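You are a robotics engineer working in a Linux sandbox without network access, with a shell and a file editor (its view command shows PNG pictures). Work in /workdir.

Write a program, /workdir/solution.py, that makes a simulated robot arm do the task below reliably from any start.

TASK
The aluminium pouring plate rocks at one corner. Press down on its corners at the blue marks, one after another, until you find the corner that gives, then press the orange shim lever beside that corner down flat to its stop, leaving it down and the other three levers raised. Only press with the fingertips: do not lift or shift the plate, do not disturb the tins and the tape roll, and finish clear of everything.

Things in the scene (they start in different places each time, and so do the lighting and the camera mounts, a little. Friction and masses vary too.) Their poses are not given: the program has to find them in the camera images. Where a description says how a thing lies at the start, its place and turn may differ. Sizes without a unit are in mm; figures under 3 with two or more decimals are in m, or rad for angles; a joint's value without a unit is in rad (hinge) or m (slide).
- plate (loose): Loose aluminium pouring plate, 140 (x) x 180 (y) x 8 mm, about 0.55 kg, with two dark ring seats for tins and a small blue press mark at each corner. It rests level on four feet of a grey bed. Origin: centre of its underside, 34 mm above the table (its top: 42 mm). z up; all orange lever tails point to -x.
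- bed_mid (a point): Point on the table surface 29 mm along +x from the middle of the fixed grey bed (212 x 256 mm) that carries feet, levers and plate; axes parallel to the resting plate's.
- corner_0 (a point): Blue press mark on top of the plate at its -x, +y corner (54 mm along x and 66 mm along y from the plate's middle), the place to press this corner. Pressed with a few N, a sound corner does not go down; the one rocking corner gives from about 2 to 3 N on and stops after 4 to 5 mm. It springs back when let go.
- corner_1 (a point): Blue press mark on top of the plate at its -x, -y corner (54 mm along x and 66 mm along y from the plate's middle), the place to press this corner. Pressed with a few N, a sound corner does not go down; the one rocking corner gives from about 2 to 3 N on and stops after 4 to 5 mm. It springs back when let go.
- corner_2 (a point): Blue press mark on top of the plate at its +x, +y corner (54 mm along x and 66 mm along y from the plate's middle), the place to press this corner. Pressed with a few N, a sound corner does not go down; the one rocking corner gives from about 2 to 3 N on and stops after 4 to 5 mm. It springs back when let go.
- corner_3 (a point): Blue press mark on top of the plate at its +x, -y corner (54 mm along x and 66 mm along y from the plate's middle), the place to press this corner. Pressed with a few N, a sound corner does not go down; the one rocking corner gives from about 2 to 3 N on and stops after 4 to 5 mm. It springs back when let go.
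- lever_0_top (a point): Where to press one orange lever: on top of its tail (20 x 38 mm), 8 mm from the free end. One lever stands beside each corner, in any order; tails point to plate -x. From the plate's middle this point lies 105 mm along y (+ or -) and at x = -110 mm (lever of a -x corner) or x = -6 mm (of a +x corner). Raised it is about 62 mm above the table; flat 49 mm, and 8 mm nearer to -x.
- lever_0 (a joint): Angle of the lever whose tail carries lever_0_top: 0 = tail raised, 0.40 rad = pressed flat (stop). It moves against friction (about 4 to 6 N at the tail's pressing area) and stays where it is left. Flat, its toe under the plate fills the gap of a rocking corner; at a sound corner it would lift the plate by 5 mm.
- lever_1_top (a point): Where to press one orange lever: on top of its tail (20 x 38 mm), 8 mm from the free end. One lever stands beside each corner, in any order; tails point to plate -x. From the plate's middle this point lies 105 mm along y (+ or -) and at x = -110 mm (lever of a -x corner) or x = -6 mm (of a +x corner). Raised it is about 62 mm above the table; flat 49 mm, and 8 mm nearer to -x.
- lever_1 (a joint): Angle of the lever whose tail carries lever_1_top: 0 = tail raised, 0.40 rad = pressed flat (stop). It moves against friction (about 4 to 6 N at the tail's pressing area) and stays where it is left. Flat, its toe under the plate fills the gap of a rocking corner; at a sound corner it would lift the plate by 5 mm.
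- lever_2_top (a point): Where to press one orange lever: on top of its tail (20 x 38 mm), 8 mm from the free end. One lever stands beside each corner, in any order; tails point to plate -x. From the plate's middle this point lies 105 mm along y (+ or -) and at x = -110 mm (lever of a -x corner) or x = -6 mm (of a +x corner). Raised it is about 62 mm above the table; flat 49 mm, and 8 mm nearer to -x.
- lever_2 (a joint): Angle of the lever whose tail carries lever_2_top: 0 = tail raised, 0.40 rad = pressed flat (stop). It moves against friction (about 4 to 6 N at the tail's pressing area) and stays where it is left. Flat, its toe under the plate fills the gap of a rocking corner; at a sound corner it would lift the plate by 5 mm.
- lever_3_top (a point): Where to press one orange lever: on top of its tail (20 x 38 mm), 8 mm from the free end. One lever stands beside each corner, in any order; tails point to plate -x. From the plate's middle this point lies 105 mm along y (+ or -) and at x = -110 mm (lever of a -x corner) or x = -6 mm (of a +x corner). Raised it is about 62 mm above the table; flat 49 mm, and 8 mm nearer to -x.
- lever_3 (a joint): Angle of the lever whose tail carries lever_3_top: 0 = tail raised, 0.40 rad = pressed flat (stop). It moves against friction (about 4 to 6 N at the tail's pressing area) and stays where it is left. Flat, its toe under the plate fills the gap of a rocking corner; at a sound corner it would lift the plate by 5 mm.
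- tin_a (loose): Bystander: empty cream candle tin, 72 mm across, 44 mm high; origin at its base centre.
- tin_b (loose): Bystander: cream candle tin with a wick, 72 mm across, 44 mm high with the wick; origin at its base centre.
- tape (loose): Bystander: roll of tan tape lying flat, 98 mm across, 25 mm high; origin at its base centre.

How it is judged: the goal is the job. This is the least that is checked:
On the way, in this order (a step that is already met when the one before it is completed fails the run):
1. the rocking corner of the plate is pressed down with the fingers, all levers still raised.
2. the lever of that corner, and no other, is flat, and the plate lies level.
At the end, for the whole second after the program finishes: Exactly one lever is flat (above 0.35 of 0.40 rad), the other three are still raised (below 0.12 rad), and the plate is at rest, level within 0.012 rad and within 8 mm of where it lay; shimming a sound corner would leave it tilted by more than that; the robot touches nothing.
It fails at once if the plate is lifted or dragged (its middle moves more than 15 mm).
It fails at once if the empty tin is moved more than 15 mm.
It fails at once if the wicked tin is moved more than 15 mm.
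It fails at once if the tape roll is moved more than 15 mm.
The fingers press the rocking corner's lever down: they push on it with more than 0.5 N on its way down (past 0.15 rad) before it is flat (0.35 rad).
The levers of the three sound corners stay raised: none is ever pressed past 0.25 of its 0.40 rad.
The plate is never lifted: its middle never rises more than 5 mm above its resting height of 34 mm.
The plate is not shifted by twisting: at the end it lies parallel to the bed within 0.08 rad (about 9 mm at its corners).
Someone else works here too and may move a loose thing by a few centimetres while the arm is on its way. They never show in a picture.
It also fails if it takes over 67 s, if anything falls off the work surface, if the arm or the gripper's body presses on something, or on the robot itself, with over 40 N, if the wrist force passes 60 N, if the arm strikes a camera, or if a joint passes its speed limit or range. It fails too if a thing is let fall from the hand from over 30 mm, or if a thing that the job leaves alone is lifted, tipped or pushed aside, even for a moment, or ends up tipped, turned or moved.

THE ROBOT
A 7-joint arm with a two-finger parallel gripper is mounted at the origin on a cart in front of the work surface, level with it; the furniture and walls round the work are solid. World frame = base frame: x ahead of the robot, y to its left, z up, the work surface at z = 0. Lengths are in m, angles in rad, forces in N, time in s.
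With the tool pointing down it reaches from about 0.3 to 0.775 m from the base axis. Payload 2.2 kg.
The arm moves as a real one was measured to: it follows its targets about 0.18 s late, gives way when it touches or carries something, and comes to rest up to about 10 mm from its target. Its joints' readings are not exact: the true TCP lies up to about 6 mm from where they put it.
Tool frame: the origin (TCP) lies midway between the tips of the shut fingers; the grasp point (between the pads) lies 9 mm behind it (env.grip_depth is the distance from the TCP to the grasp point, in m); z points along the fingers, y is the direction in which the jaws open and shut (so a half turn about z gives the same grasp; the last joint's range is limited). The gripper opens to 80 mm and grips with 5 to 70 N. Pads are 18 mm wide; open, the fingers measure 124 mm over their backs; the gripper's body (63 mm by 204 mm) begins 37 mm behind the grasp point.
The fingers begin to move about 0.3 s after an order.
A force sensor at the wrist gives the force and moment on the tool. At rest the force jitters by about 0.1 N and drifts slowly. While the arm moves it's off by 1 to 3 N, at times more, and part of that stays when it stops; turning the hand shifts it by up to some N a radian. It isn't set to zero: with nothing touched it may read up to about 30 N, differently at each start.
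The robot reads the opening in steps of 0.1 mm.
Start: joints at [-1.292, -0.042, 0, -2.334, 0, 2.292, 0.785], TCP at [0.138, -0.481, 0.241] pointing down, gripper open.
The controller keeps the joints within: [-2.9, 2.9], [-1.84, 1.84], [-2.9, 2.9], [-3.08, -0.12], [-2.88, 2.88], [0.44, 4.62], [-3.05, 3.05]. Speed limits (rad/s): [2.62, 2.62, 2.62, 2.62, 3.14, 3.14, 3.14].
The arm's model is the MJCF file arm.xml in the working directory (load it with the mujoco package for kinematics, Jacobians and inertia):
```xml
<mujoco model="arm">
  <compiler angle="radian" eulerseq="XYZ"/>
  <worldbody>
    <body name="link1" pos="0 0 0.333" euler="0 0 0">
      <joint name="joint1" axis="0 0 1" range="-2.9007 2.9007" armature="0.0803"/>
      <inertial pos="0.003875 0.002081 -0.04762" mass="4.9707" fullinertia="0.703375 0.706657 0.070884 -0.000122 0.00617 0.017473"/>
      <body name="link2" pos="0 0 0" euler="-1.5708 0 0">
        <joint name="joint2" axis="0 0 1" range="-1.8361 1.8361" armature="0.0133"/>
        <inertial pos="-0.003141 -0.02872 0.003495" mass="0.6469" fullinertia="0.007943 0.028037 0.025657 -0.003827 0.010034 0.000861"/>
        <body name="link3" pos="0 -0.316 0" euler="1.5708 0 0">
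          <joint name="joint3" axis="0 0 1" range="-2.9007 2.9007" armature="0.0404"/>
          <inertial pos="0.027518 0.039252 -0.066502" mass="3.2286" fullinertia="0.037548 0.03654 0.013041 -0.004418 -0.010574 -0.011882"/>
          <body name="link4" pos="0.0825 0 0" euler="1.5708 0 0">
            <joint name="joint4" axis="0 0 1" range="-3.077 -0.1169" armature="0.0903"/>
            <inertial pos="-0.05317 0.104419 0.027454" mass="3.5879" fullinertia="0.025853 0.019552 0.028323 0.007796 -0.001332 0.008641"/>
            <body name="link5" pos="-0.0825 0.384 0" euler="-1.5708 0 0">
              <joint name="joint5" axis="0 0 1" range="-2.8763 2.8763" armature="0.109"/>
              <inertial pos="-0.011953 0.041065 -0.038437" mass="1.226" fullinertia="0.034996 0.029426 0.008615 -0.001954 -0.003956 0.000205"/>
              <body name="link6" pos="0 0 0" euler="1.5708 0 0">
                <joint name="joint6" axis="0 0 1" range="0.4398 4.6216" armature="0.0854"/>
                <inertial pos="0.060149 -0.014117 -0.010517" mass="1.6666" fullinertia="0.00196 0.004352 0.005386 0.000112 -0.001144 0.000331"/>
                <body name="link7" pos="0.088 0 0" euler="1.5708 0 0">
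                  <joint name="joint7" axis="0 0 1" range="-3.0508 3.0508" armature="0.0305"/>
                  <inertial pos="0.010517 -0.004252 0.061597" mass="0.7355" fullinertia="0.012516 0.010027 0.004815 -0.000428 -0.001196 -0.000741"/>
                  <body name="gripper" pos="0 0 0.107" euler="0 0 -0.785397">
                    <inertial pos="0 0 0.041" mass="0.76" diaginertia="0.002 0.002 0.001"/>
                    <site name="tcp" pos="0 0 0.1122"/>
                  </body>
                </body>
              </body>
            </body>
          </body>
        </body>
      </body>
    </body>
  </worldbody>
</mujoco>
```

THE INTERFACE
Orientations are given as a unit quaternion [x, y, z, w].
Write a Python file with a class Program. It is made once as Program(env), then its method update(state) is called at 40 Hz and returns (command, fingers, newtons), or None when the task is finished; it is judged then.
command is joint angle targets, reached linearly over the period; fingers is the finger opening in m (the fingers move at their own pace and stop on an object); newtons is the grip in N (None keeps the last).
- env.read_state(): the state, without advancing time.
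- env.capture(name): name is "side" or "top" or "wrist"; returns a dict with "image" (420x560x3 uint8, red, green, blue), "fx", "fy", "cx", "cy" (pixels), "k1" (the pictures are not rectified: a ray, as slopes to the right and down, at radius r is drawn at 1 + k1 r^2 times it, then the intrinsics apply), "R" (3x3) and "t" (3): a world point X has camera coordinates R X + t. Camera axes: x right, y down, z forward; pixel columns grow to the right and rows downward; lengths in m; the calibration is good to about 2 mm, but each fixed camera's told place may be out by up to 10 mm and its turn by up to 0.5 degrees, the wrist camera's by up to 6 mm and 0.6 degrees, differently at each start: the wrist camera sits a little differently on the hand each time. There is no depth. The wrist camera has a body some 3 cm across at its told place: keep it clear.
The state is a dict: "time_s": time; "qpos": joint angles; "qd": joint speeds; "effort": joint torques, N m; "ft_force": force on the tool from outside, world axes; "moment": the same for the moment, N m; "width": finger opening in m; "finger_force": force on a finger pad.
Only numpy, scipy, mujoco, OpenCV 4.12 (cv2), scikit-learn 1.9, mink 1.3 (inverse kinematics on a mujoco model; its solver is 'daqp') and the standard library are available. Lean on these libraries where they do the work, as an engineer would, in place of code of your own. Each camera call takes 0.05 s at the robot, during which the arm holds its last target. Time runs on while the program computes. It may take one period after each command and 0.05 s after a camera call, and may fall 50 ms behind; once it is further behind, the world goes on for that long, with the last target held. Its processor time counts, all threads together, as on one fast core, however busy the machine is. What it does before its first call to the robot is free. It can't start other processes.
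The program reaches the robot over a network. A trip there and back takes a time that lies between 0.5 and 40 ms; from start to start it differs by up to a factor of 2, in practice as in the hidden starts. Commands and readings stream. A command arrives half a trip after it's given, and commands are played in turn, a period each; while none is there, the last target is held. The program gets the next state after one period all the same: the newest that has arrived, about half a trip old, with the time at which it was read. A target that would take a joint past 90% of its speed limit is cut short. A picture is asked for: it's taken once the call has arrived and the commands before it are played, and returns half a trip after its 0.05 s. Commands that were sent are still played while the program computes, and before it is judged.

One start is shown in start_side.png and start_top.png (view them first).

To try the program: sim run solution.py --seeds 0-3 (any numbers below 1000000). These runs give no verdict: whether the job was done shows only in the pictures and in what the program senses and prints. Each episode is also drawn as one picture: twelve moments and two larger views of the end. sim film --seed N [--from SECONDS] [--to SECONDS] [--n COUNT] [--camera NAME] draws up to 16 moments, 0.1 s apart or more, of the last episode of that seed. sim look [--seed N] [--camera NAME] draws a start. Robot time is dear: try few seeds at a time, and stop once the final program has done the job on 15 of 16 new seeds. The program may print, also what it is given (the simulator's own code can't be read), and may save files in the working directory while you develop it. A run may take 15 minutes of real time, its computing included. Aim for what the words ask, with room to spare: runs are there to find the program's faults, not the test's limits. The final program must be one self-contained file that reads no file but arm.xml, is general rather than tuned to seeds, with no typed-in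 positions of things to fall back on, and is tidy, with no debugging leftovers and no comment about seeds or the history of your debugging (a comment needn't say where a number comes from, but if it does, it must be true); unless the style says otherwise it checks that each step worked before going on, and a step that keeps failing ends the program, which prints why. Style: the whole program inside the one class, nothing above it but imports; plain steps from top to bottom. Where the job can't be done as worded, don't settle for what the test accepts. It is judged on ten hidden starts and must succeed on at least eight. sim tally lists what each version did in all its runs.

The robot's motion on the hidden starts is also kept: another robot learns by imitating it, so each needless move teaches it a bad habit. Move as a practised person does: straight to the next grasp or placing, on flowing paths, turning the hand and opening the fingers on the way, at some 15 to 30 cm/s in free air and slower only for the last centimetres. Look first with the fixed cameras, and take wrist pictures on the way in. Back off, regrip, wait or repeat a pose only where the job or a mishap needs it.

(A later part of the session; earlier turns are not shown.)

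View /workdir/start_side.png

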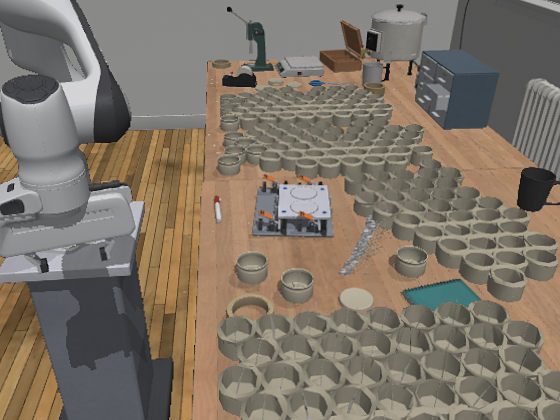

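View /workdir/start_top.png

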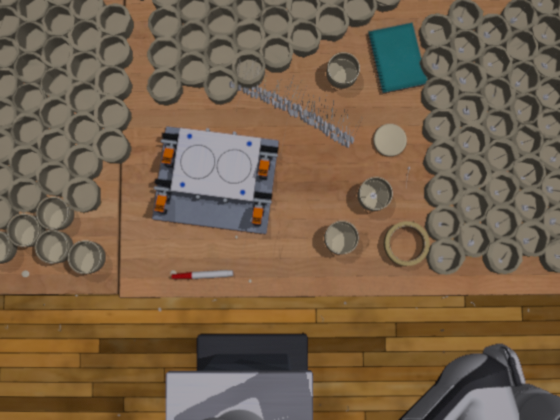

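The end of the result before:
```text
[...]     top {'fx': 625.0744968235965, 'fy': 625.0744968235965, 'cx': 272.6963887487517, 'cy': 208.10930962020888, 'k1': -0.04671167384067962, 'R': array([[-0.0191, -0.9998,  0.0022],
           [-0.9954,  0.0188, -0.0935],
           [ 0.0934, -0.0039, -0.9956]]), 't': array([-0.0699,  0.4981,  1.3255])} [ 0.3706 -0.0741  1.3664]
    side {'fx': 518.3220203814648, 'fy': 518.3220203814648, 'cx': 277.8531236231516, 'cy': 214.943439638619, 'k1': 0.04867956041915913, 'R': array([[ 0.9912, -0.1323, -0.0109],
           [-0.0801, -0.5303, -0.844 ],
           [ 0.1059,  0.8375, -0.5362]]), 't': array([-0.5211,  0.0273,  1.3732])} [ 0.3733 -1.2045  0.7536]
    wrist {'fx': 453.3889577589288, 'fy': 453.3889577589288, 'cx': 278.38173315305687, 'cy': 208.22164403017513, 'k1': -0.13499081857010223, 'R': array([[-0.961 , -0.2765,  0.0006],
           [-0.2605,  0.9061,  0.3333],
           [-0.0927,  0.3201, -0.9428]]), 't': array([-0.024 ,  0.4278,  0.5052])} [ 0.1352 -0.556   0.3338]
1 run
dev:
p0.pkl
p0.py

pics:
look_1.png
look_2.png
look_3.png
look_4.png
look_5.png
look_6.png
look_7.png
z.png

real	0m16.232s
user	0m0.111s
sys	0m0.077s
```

```bash
cd /workdir; cat > dev/a.py <<'E'
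import cv2,numpy as np,pickle
d=pickle.load(open('dev/p0.pkl','rb'))
ims=[cv2.imread(f'pics/look_{i}.png')[...,::-1].copy() for i in range(1,7)]+[d['top']['image'],d['side']['image']]
for im in ims:
    h=cv2.cvtColor(im,cv2.COLOR_RGB2HSV)
    for nm,lo,hi in (('blue',(102,110,50),(125,255,255)),('or',(6,205,70),(20,255,255))):
        m=cv2.inRange(h,lo,hi); n,l,s,c=cv2.connectedComponentsWithStats(m)
        print(nm,[(int(s[i,4]),c[i].round().tolist(),np.median(h[l==i],0).tolist()) for i in range(1,n) if s[i,4]>3 and c[i][1]<290 and c[i][0]>140][:8])
E
python dev/a.py
cat > dev/p1.py <<'E'
import itertools, pickle, time
import numpy as np, cv2, mujoco, mink
from scipy.spatial.transform import Rotation as Rot
class Program:
    MARKS=np.array([[-.054,.066],[-.054,-.066],[.054,.066],[.054,-.066]])
    def __init__(s, env):
        s.env=env
        s.m=mujoco.MjModel.from_xml_path('arm.xml')
        s.cfg=mink.Configuration(s.m); s.meas=mink.Configuration(s.m)
        s.task=mink.FrameTask('tcp','site',1.,.3); s.post=mink.PostureTask(s.m,1e-3)
        s.st=env.read_state(); s.cfg.update(s.st['qpos']); s.post.set_target(s.st['qpos'])
        T=s.cfg.get_transform_frame_to_world('tcp','site'); s.p=T.translation().copy(); R=T.rotation().as_matrix(); s.yaw=np.arctan2(R[1,0],R[0,0])
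        s.log=[]; s.pics=[]; s.tag=''; s.g=s.run()
    def cap(s,n):
        c=s.env.capture(n); s.pics.append((n,s.tag,s.env.read_state(),c)); return c
    def update(s,st):
        s.st=st; s.meas.update(st['qpos']); s.tcp=s.meas.get_transform_frame_to_world('tcp','site').translation().copy()
        try: next(s.g)
        except StopIteration:
            pickle.dump((s.log,s.pics),open(f'/workdir/dev/p1_{int(time.time())}.pkl','wb')); return None
        R=Rot.from_euler('xz',[np.pi,s.yaw]).as_matrix()
        s.task.set_target(mink.SE3.from_rotation_and_translation(mink.SO3.from_matrix(R),s.p))
        for _ in range(3): s.cfg.integrate_inplace(mink.solve_ik(s.cfg,[s.task,s.post],1.,'daqp',1e-8),1.)
        s.log.append(dict(st,tag=s.tag,p=s.p.copy(),tcp=s.tcp,cmd=s.cfg.q))
        return s.cfg.q,0.,20.
    def go(s,p,T,yaw=None):
        a=s.p.copy(); y=s.yaw; yaw=y if yaw is None else yaw
        for u in np.linspace(0,1,int(T*40)+1)[1:]:
            w=u**3*(10-15*u+6*u*u); s.p=a+w*(np.array(p)-a); s.yaw=y+w*(yaw-y); yield
    def run(s):
        c=s.cap('top'); s.cap('side'); s.cap('wrist')
        h=cv2.cvtColor(c['image'],cv2.COLOR_RGB2HSV)
        n,l,a,ce=cv2.connectedComponentsWithStats(cv2.inRange(h,(102,110,50),(125,255,255)))
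        px=ce[1:][np.argsort(-a[1:,4])[:4]]
        K=np.array([[c['fx'],0,c['cx']],[0,c['fy'],c['cy']],[0,0,1]])
        r=cv2.undistortPoints(px[:,None],K,np.array([c['k1'],0,0,0]))[:,0]
        r=np.c_[r,np.ones(4)]@c['R']; o=-c['R'].T@c['t']; P=(o+r*((.042-o[2])/r[:,2:]))[:,:2]
        mid=P.mean(0); P=P[np.argsort(2*(P[:,0]>mid[0])+(P[:,1]<mid[1]))]
        v=P[2]+P[3]-P[0]-P[1]; yaw=np.arctan2(v[1],v[0]); print(P,yaw)
        yield from s.go([*P[3],.22],3,yaw); s.cap('wrist')
        yield from s.go([*(mid+[.03,.02]),.18],1); s.cap('wrist')
        yield from s.go(s.p,.6); c=s.cap('wrist')
        h=cv2.cvtColor(c['image'],cv2.COLOR_RGB2HSV)
        n,l,a,ce=cv2.connectedComponentsWithStats(cv2.inRange(h,(102,130,50),(125,255,255)))
        px=ce[1:][np.argsort(-a[1:,4])[:4]]
        K=np.array([[c['fx'],0,c['cx']],[0,c['fy'],c['cy']],[0,0,1]])
        r=cv2.undistortPoints(px[:,None],K,np.array([c['k1'],0,0,0]))[:,0]
        r=np.c_[r,np.ones(4)]@c['R']; o=-c['R'].T@c['t']; Q=(o+r*((.042-o[2])/r[:,2:]))[:,:2]
        mid=Q.mean(0); Q=Q[np.argsort(2*(Q[:,0]>mid[0])+(Q[:,1]<mid[1]))]; print(Q)
        if abs(Q-P).max()>.03: return
        for k in (3,2,0,1):
            s.tag=f'go{k}'
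            yield from s.go([*Q[k],.075],1.2); yield from s.go(s.p,.3); s.cap('wrist'); s.cap('side')
            s.tag=f'down{k}'; f=[]
            while s.p[2]>.01:
                s.p=s.p+[*(.05*(Q[k]-s.tcp[:2])),-.02/40]; yield
                f.append(s.st['ft_force'][2])
                if len(f)>25 and f[-1]-np.median(f[15:25])>7: break
            s.tag=f'hold{k}'
            yield from s.go(s.p,.4); s.cap('wrist'); s.cap('side'); print(k,s.tcp,s.p)
            s.tag=f'up{k}'
            yield from s.go([*s.p[:2],.075],.8)
E
time sim run dev/p1.py --seeds 1; ls dev pics
```

```text
blue [(15, [248.0, 149.0], [109.0, 163.0, 142.0]), (14, [187.0, 160.0], [109.0, 166.0, 140.0]), (15, [257.0, 197.0], [109.0, 160.0, 145.0]), (15, [196.0, 209.0], [110.0, 160.0, 141.0])]
or [(123, [270.0, 168.0], [13.0, 255.0, 152.0]), (123, [172.0, 185.0], [13.0, 255.0, 146.0]), (129, [278.0, 216.0], [13.0, 255.0, 149.0]), (129, [181.0, 233.0], [13.0, 255.0, 152.0])]
blue [(14, [199.0, 148.0], [111.0, 152.0, 147.0]), (13, [258.0, 154.0], [111.0, 159.0, 143.0]), (14, [192.0, 196.0], [111.0, 152.5, 152.0]), (14, [252.0, 202.0], [111.0, 159.5, 146.5])]
or [(107, [178.0, 167.0], [13.0, 255.0, 159.0]), (120, [273.0, 178.0], [13.0, 255.0, 150.5]), (109, [171.0, 214.0], [13.0, 255.0, 161.0]), (116, [268.0, 226.0], [13.0, 255.0, 161.0])]
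blue [(16, [233.0, 140.0], [111.0, 143.5, 140.0]), (14, [173.0, 142.0], [110.5, 156.0, 138.0]), (13, [235.0, 188.0], [110.0, 162.0, 149.0]), (16, [174.0, 191.0], [110.0, 143.5, 142.0])]
or [(116, [252.0, 161.0], [13.0, 253.0, 154.0]), (110, [155.0, 165.0], [13.0, 253.0, 142.0]), (114, [254.0, 209.0], [13.0, 255.0, 155.5]), (119, [157.0, 213.0], [13.0, 247.0, 147.0])]
blue [(16, [206.0, 169.0], [110.0, 164.5, 160.0]), (18, [266.0, 176.0], [110.0, 159.0, 161.5]), (16, [198.0, 218.0], [110.0, 167.0, 163.5]), (21, [260.0, 226.0], [110.0, 146.0, 162.0])]
or [(111, [184.0, 189.0], [15.0, 255.0, 140.0]), (109, [282.0, 201.0], [15.0, 255.0, 141.0]), (119, [177.0, 238.0], [15.0, 255.0, 141.0]), (118, [275.0, 250.0], [15.0, 254.0, 142.0])]
blue [(17, [203.0, 154.0], [111.0, 155.0, 158.0]), (16, [263.0, 158.0], [110.5, 157.0, 159.5]), (17, [199.0, 202.0], [110.0, 160.0, 161.0]), (17, [260.0, 206.0], [110.0, 160.0, 163.0])]
or [(103, [183.0, 175.0], [15.0, 255.0, 137.0]), (116, [279.0, 180.0], [15.0, 251.0, 136.0]), (109, [180.0, 222.0], [15.0, 255.0, 139.0]), (113, [276.0, 228.0], [15.0, 255.0, 138.0])]
blue [(15, [189.0, 161.0], [112.0, 137.0, 140.0]), (13, [249.0, 165.0], [112.0, 145.0, 140.0]), (14, [185.0, 210.0], [112.0, 148.5, 141.0]), (13, [246.0, 214.0], [111.0, 145.0, 141.0])]
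or [(54, [169.0, 180.0], [16.0, 224.5, 135.0]), (42, [266.0, 186.0], [15.0, 210.0, 135.0]), (59, [165.0, 227.0], [16.0, 227.0, 135.0]), (52, [262.0, 233.0], [15.0, 213.0, 135.0])]
blue [(15, [248.0, 149.0], [109.0, 163.0, 142.0]), (14, [187.0, 160.0], [109.5, 166.5, 140.0]), (15, [257.0, 197.0], [109.0, 160.0, 145.0]), (15, [196.0, 209.0], [110.0, 160.0, 141.0])]
or [(123, [270.0, 168.0], [13.0, 255.0, 152.0]), (123, [172.0, 185.0], [13.0, 255.0, 146.0]), (130, [278.0, 216.0], [13.0, 255.0, 148.5]), (129, [181.0, 233.0], [13.0, 255.0, 152.0])]
blue [(52, [311.0, 71.0], [105.0, 152.5, 125.5]), (5, [269.0, 186.0], [110.0, 132.0, 164.0]), (6, [321.0, 204.0], [109.5, 143.5, 162.5]), (4, [282.0, 210.0], [109.0, 186.5, 164.0])]
or []
seed 1: ran (27.1 s)
  peaks (forces smoothed over 0.04 s; joint_speed as a share of its limit): {'wrist_N': 14.0, 'joint_speed': 0.24}
  printed:
    [[ 0.49711078  0.0842328 ]
     [ 0.51849939 -0.04545482]
     [ 0.60312774  0.10190798]
     [ 0.62432463 -0.02786937]] 0.1649355563912041
    [[ 0.50143586  0.06869908]
     [ 0.52628147 -0.0619089 ]
     [ 0.60802627  0.08960719]
     [ 0.63695296 -0.04347629]]
    3 [ 0.63721257 -0.04352301  0.0431246 ] [ 0.64634461 -0.04663977  0.0335    ]
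    2 [0.60327801 0.08918359 0.04285608] [0.61524048 0.09001388 0.03      ]
    0 [0.49713073 0.06832651 0.04234095] [0.50757361 0.06987928 0.0325    ]
    1 [ 0.5262047  -0.0618861   0.03836625] [ 0.53482363 -0.06483375  0.0235    ]
seed 1 drawn, picture: /workdir/pics/film_2_1.png
1 run
dev:
a.py
p0.pkl
p0.py
p1.py
p1_1799216936.pkl

pics:
film_2_1.png
look_1.png
look_2.png
look_3.png
look_4.png
look_5.png
look_6.png
look_7.png
z.png

real	2m19.268s
user	0m0.103s
sys	0m0.037s
```

```bash
cd /workdir; python -c "import matplotlib; print(matplotlib.__version__)"; cat > dev/b.py <<'E'
import cv2,numpy as np,pickle,glob
log,pics=pickle.load(open(glob.glob('dev/p1_*.pkl')[0],'rb'))
W=[p[3]['image'][...,::-1] for p in pics if p[0]=='wrist']
cv2.imwrite('pics/z.png',np.vstack([np.hstack(W[i:i+3]) for i in (0,3,6,9)]))
E
python dev/b.py
```

View /workdir/pics/z.png

View /workdir/pics/film_2_1.png

```text
Traceback (most recent call last):
  File "<string>", line 1, in <module>
    import matplotlib; print(matplotlib.__version__)
    ^^^^^^^^^^^^^^^^^
ModuleNotFoundError: No module named 'matplotlib'
```

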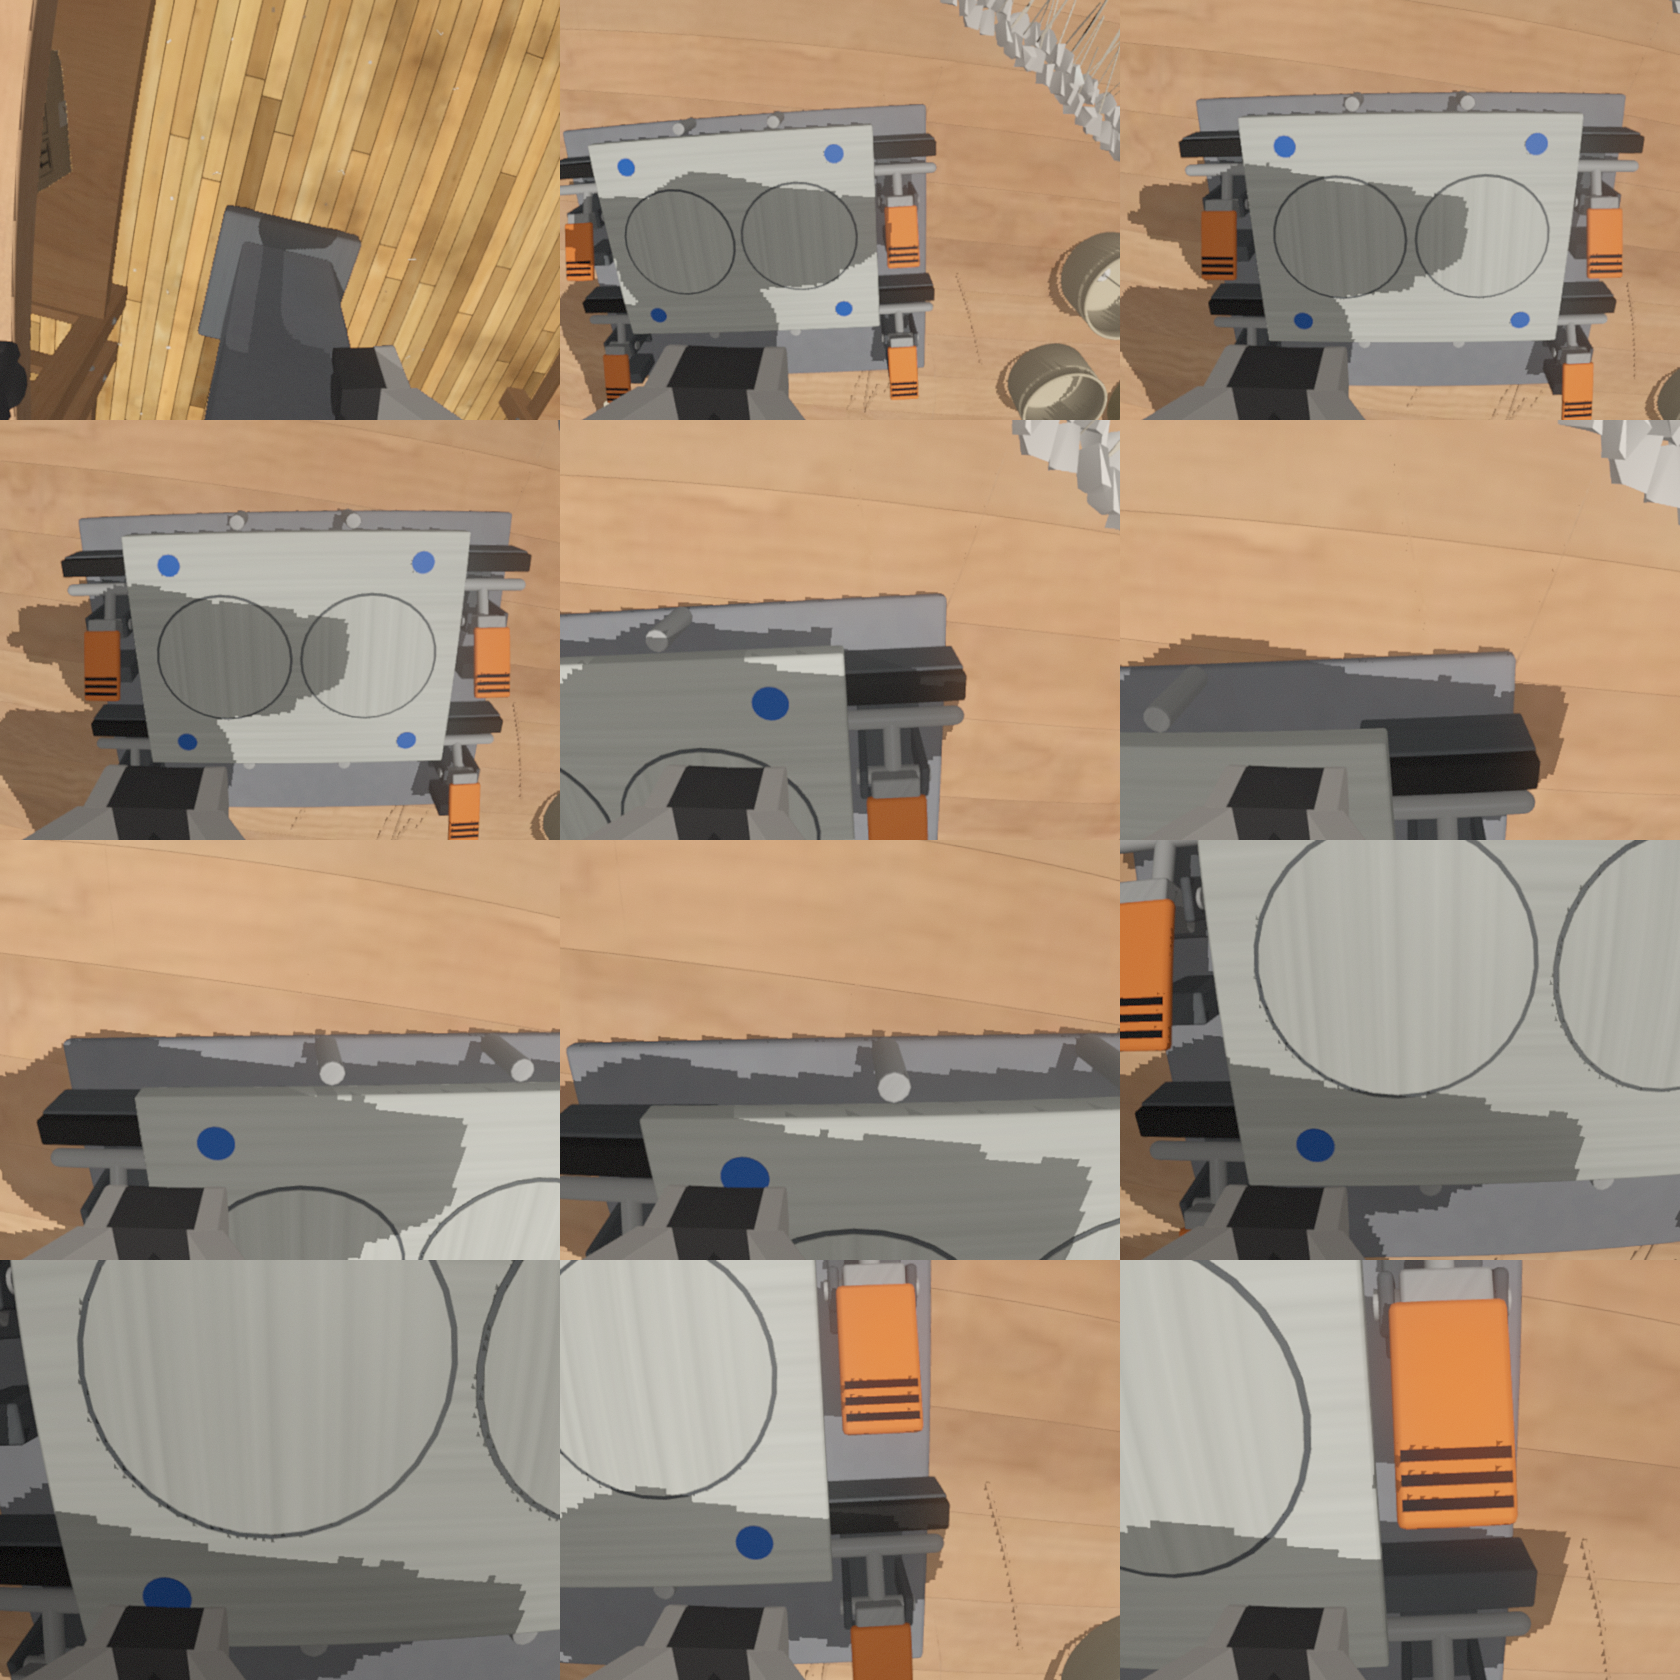

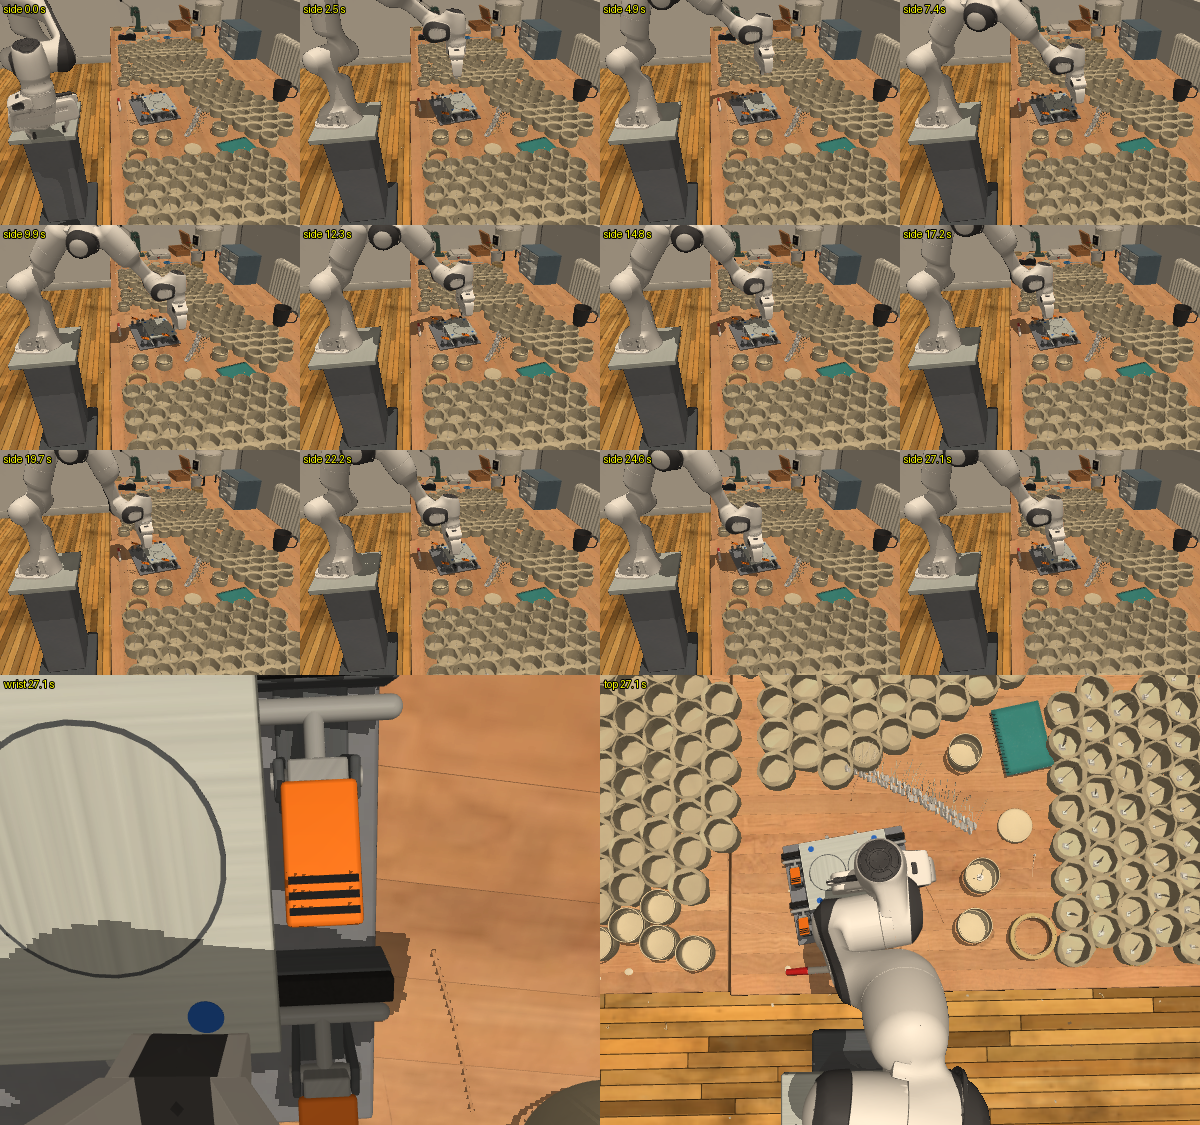

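```bash
cd /workdir; cat > dev/plot.py <<'E'
import cv2,numpy as np
COL=[(0,0,220),(0,150,0),(220,0,0),(0,0,0),(200,0,200),(0,160,200)]
def plot(series,title='',w=1600,h=260,yl=None,xl=None):
    im=np.full((h,w,3),255,np.uint8)
    X=np.concatenate([s[0] for s in series]);Y=np.concatenate([s[1] for s in series])
    x0,x1=xl or (X.min(),X.max()); y0,y1=yl or (Y.min(),Y.max()+1e-9)
    fx=lambda x:50+(np.asarray(x)-x0)/(x1-x0)*(w-60); fy=lambda y:h-20-(np.asarray(y)-y0)/(y1-y0)*(h-35)
    def ticks(a,b,n):
        s=10**np.floor(np.log10((b-a)/n)); s*=[m for m in (1,2,5,10) if (b-a)/(s*m)<=n][0]
        return np.arange(np.ceil(a/s),b/s+1e-9)*s
    for t in ticks(x0,x1,w/55): cv2.line(im,(int(fx(t)),15),(int(fx(t)),h-20),(225,)*3); cv2.putText(im,f'{t:g}',(int(fx(t))-8,h-5),0,.4,(0,0,0))
    for t in ticks(y0,y1,h/25): cv2.line(im,(50,int(fy(t))),(w,int(fy(t))),(225,)*3); cv2.putText(im,f'{t:g}',(5,int(fy(t))+4),0,.4,(0,0,0))
    for i,s in enumerate(series): cv2.polylines(im,[np.c_[fx(s[0]),fy(s[1])].astype(np.int32)],False,COL[i%6],1,cv2.LINE_AA)
    cv2.putText(im,title,(60,12),0,.45,(0,0,0)); return im
E
cat > dev/c.py <<'E'
import cv2,numpy as np,pickle,glob,mujoco
from plot import plot
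np.set_printoptions(precision=4,suppress=True,linewidth=150)
log,pics=pickle.load(open(glob.glob('dev/p1_*.pkl')[0],'rb'))
g=lambda k:np.array([l[k] for l in log])
t=g('time_s');f=g('ft_force');f=f-f[0];p=g('p');x=g('tcp');e=g('cmd')-g('qpos');qd=g('qd')
ims=[plot([(t,f[:,i]) for i in range(3)],'force'),plot([(t,1e3*p[:,2]),(t,1e3*x[:,2])],'z',yl=(20,90)),plot([(t,1e3*(p-x)[:,i]) for i in range(3)],'p-tcp',yl=(-15,15)),plot([(t,1e3*e[:,i]) for i in range(6)],'cmd-q mrad',yl=(-30,30))]
tag=g('tag')
ims.append(np.hstack([plot([(1e3*x[tag==f'{n}{k}',2],f[tag==f'{n}{k}',2]) for n in('down','hold','up')],str(k),400,400,xl=(35,70),yl=(-4,14)) for k in (3,2,0,1)]))
cv2.imwrite('pics/z.png',np.vstack(ims))
m=mujoco.MjModel.from_xml_path('arm.xml');d=mujoco.MjData(m)
for n,tg,st,c in pics:
    if n=='wrist':
        d.qpos[:]=st['qpos'];mujoco.mj_kinematics(m,d);R=d.site_xmat[0].reshape(3,3)
        print(tg,round(st['time_s'],3),R.T@(-c['R'].T@c['t']-d.site_xpos[0]),(c['R']@R)[2],R[:,2],st['width'])
print(t[:10], g('qpos')[tag=='hold3'].std(0), x[tag=='hold3'].std(0))
E
python dev/c.py
```

View /workdir/pics/z.png

```text
 0.183 [ 0.0716  0.023  -0.0917] [-0.3347  0.001   0.9423] [ 0.0004 -0.0015 -1.    ] 0.080454
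 3.242 [ 0.0705  0.0232 -0.0919] [-0.3343  0.0009  0.9425] [ 0.011   0.0058 -0.9999] 0.000414
 4.308 [ 0.0723  0.0252 -0.0932] [-0.3346  0.0009  0.9424] [-0.0134  0.013  -0.9998] 0.000414
 4.967 [ 0.0716  0.023  -0.0917] [-0.3347  0.001   0.9423] [-0.0123  0.0131 -0.9998] 0.000414
go3 6.533 [ 0.0712  0.0235 -0.0913] [-0.3355  0.0005  0.942 ] [-0.0061  0.0106 -0.9999] 0.000414
hold3 9.125 [ 0.0716  0.023  -0.0917] [-0.3347  0.001   0.9423] [-0.0112  0.0097 -0.9999] 0.000414
go2 11.558 [ 0.0716  0.023  -0.0917] [-0.3347  0.0011  0.9423] [-0.0147  0.0133 -0.9998] 0.000414
hold2 14.333 [ 0.0716  0.023  -0.0917] [-0.3347  0.001   0.9423] [-0.0139  0.0085 -0.9999] 0.000414
go0 16.758 [ 0.0717  0.0231 -0.0917] [-0.3348  0.001   0.9423] [-0.0146  0.0057 -0.9999] 0.000414
hold0 19.4 [ 0.0716  0.023  -0.0917] [-0.3347  0.001   0.9423] [-0.0102  0.0005 -0.9999] 0.000414
go1 21.833 [ 0.0716  0.023  -0.0917] [-0.3347  0.0009  0.9423] [ 0.012  -0.019  -0.9997] 0.000414
hold1 24.933 [ 0.0716  0.023  -0.0917] [-0.3347  0.001   0.9423] [-0.0074  0.     -1.    ] 0.000414
[0.     0.2083 0.2333 0.2583 0.2833 0.3083 0.3333 0.3583 0.3833 0.4083] [0.0002 0.     0.0002 0.0001 0.     0.0001 0.    ] [0. 0. 0.]
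```

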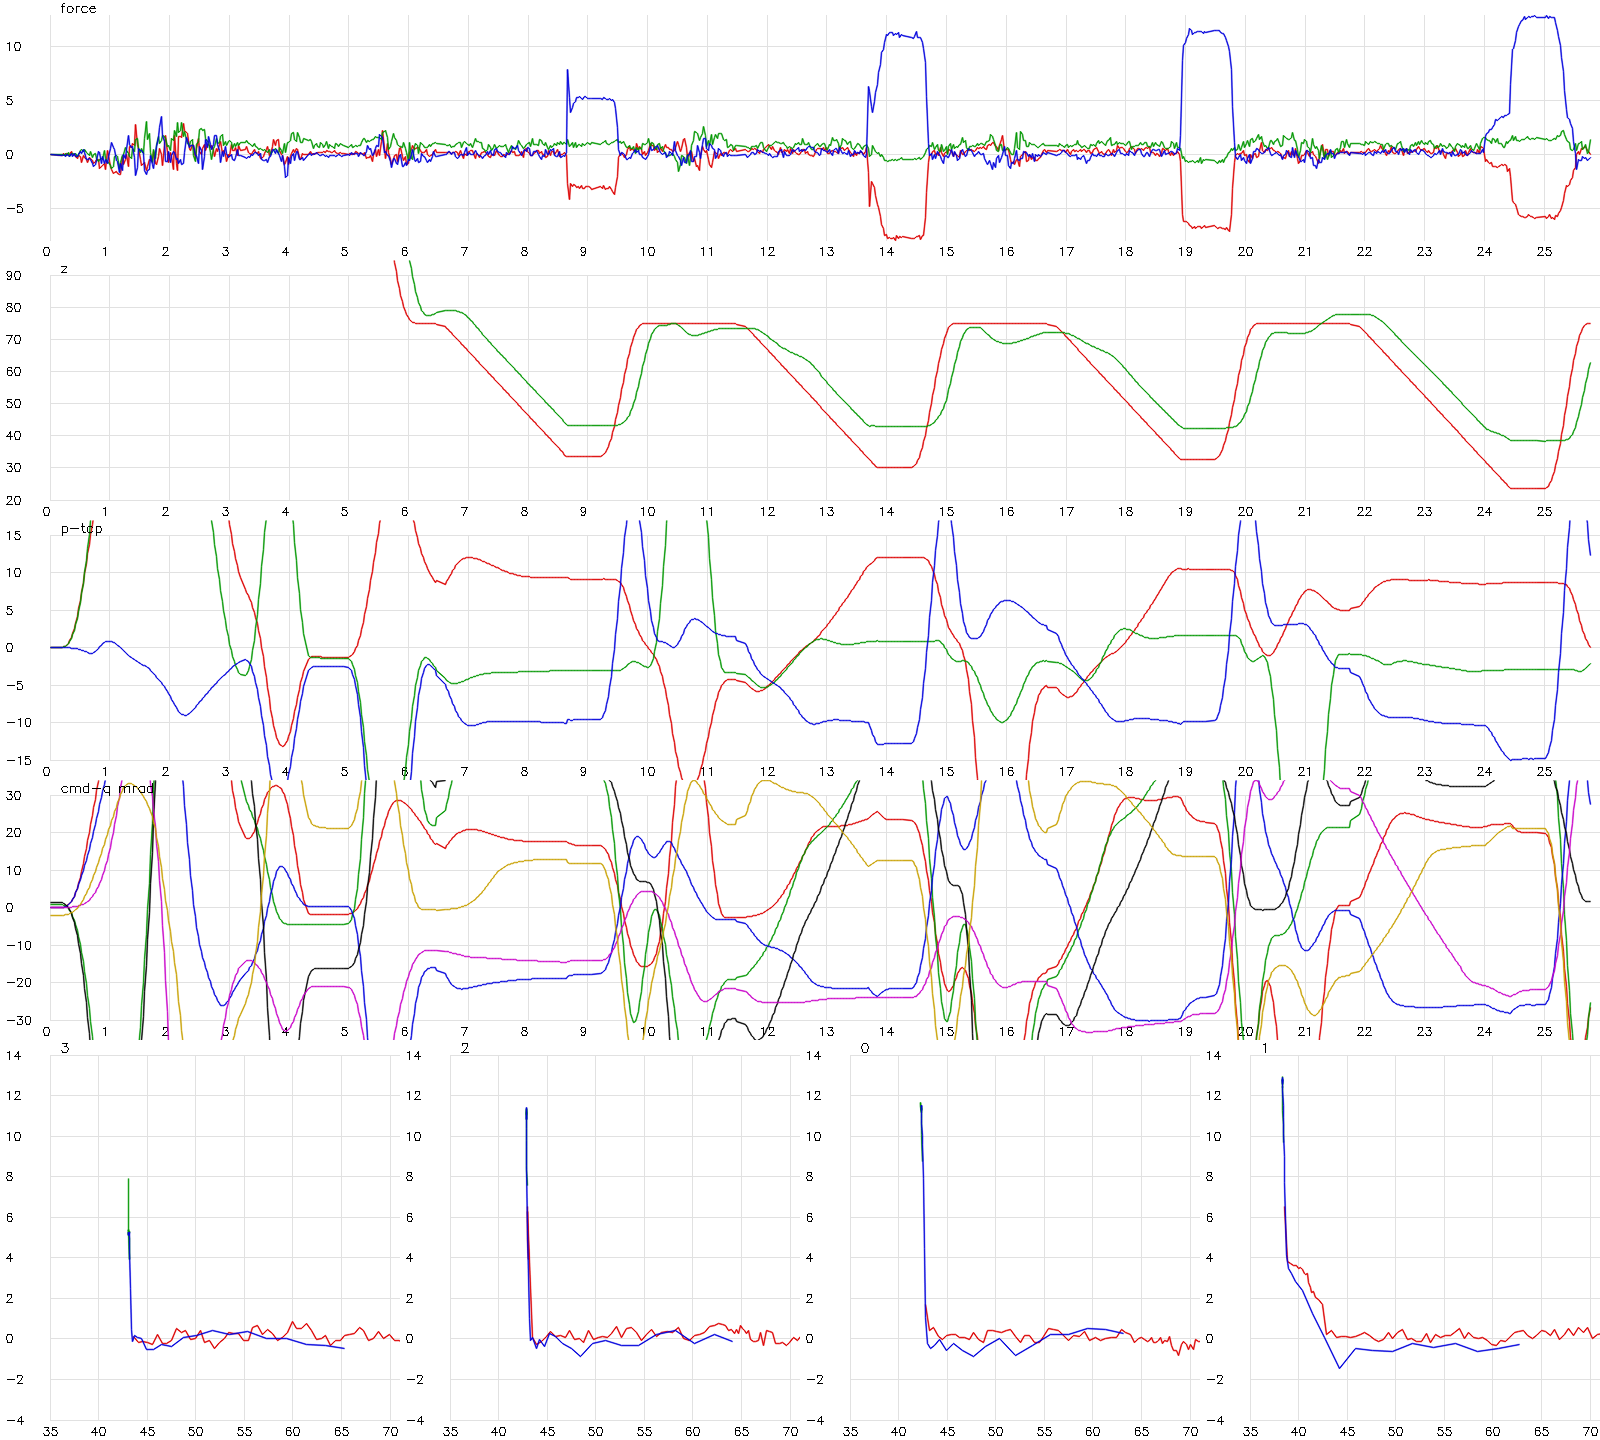

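```bash
cd /workdir; cat > dev/d.py <<'E'
import cv2,numpy as np,pickle,glob,mujoco
from plot import plot
from scipy.signal import savgol_filter as sg
np.set_printoptions(precision=3,suppress=True,linewidth=170)
log,pics=pickle.load(open(glob.glob('dev/p1_*.pkl')[0],'rb'))
g=lambda k:np.array([l[k] for l in log])
t=g('time_s');f=g('ft_force');f=f-f[0];q=g('qpos');c=g('cmd');qd=g('qd');ef=g('effort')
m=mujoco.MjModel.from_xml_path('arm.xml');d=mujoco.MjData(m)
J=[];B=[];M=[]
for a,b in zip(q,qd):
    d.qpos[:]=a;d.qvel[:]=b;mujoco.mj_forward(m,d);j=np.zeros((6,7));mujoco.mj_jacSite(m,d,j[:3],j[3:],0);J.append(j);B.append(d.qfrc_bias.copy())
    mm=np.zeros((7,7))
    for i in range(7): mujoco.mj_mulM(m,d,mm[i],np.eye(7)[i])
    M.append(mm)
J=np.array(J);B=np.array(B);M=np.array(M);tau=ef-B
ok=np.convolve(np.r_[np.diff(t)>.03,1],np.ones(9),'same')==0
for dl in (.025,.04,.05,.06,.07,.08,.1):
    e=np.array([np.interp(t-dl,t,c[:,i]) for i in range(7)]).T-q
    A=np.concatenate([e[:,:,None]*np.eye(7),-qd[:,:,None]*np.eye(7),J.transpose(0,2,1)*np.einsum('nij,nj->ni',J,e)[:,None],-J.transpose(0,2,1)*np.einsum('nij,nj->ni',J,qd)[:,None],np.ones((len(t),1,1))*np.eye(7)],2)
    x=np.linalg.lstsq(A[ok].reshape(-1,33),tau[ok].ravel(),rcond=None)[0]
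    print(dl,(A@x-tau)[ok].std(0),'\n ',x[:7],x[7:14],'\n ',x[14:20],x[20:26],x[26:])
qdd=sg(qd,7,2,deriv=1,delta=.025,axis=0)
fr=tau-np.einsum('nij,nj->ni',M,qdd)+np.einsum('nji,nj->ni',J[:,:3],f*(f[:,2:]>2.5))
cv2.imwrite('pics/z.png',np.vstack([np.hstack([plot([(t,tau[:,i]),(t,fr[:,i]),(t,qd[:,i]*10)],f'{i}',1300,220,yl=(-4,4)),plot([(qd[:,i],fr[:,i])],'',400,220)]) for i in range(7)]))
E
python dev/d.py
```

View /workdir/pics/z.png

```text
0.025 [0.255 0.336 0.216 0.291 0.136 0.136 0.126] 
  [40.835 32.242 43.875 28.878 33.324 24.219 13.702] [8.177 7.05  8.447 7.192 4.86  2.962 2.625] 
  [153.031 173.683 263.294   8.608  -3.832   6.918] [22.19  23.338 36.3    0.955  0.297  1.747] [-0.015  0.146 -0.03   0.069 -0.089  0.     0.131]
0.04 [0.232 0.271 0.192 0.241 0.118 0.112 0.108] 
  [42.419 32.9   45.758 29.984 33.99  25.865 13.733] [8.071 6.871 8.394 7.407 4.76  3.117 2.491] 
  [170.476 200.633 290.195   7.468  -2.397   7.434] [21.614 25.156 37.962  1.512  0.654  1.702] [-0.008  0.127  0.003  0.039 -0.081 -0.021  0.138]
0.05 [0.217 0.226 0.18  0.207 0.107 0.099 0.096] 
  [43.289 33.024 46.8   30.664 34.346 26.874 13.681] [7.934 6.666 8.273 7.517 4.667 3.178 2.384] 
  [182.462 222.054 309.843   6.837  -1.211   7.862] [20.987 26.526 39.056  1.959  0.908  1.678] [ 0.001  0.118  0.027  0.02  -0.076 -0.036  0.143]
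0.06 [0.206 0.184 0.174 0.177 0.099 0.091 0.086] 
  [44.028 32.933 47.605 31.229 34.63  27.769 13.606] [7.731 6.401 8.059 7.547 4.526 3.186 2.263] 
  [194.19  243.485 329.977   6.328   0.043   8.28 ] [20.185 27.493 39.817  2.407  1.12   1.646] [ 0.01   0.11   0.049  0.002 -0.07  -0.049  0.148]
0.07 [0.198 0.147 0.174 0.15  0.092 0.088 0.076] 
  [44.593 32.56  48.202 31.725 34.843 28.538 13.471] [7.477 6.075 7.779 7.542 4.366 3.15  2.13 ] 
  [205.91  267.466 351.137   5.933   1.493   8.772] [19.164 28.446 40.449  2.883  1.329  1.618] [ 0.022  0.105  0.073 -0.015 -0.063 -0.063  0.153]
0.08 [0.196 0.122 0.181 0.132 0.089 0.091 0.067] 
  [45.002 31.947 48.569 32.125 34.99  29.15  13.297] [7.17  5.7   7.425 7.476 4.175 3.062 1.987] 
  [217.159 292.02  372.483   5.648   3.052   9.293] [17.925 29.042 40.727  3.35   1.505  1.585] [ 0.036  0.102  0.096 -0.03  -0.057 -0.076  0.158]
0.1 [0.21  0.142 0.218 0.137 0.093 0.112 0.056] 
  [45.349 30.019 48.62  32.695 35.099 29.822 12.833] [6.42  4.837 6.535 7.189 3.718 2.728 1.68 ] 
  [237.35  342.022 414.487   5.391   6.515  10.437] [14.726 29.028 40.089  4.201  1.742  1.505] [ 0.067  0.105  0.138 -0.056 -0.043 -0.099  0.167]
```

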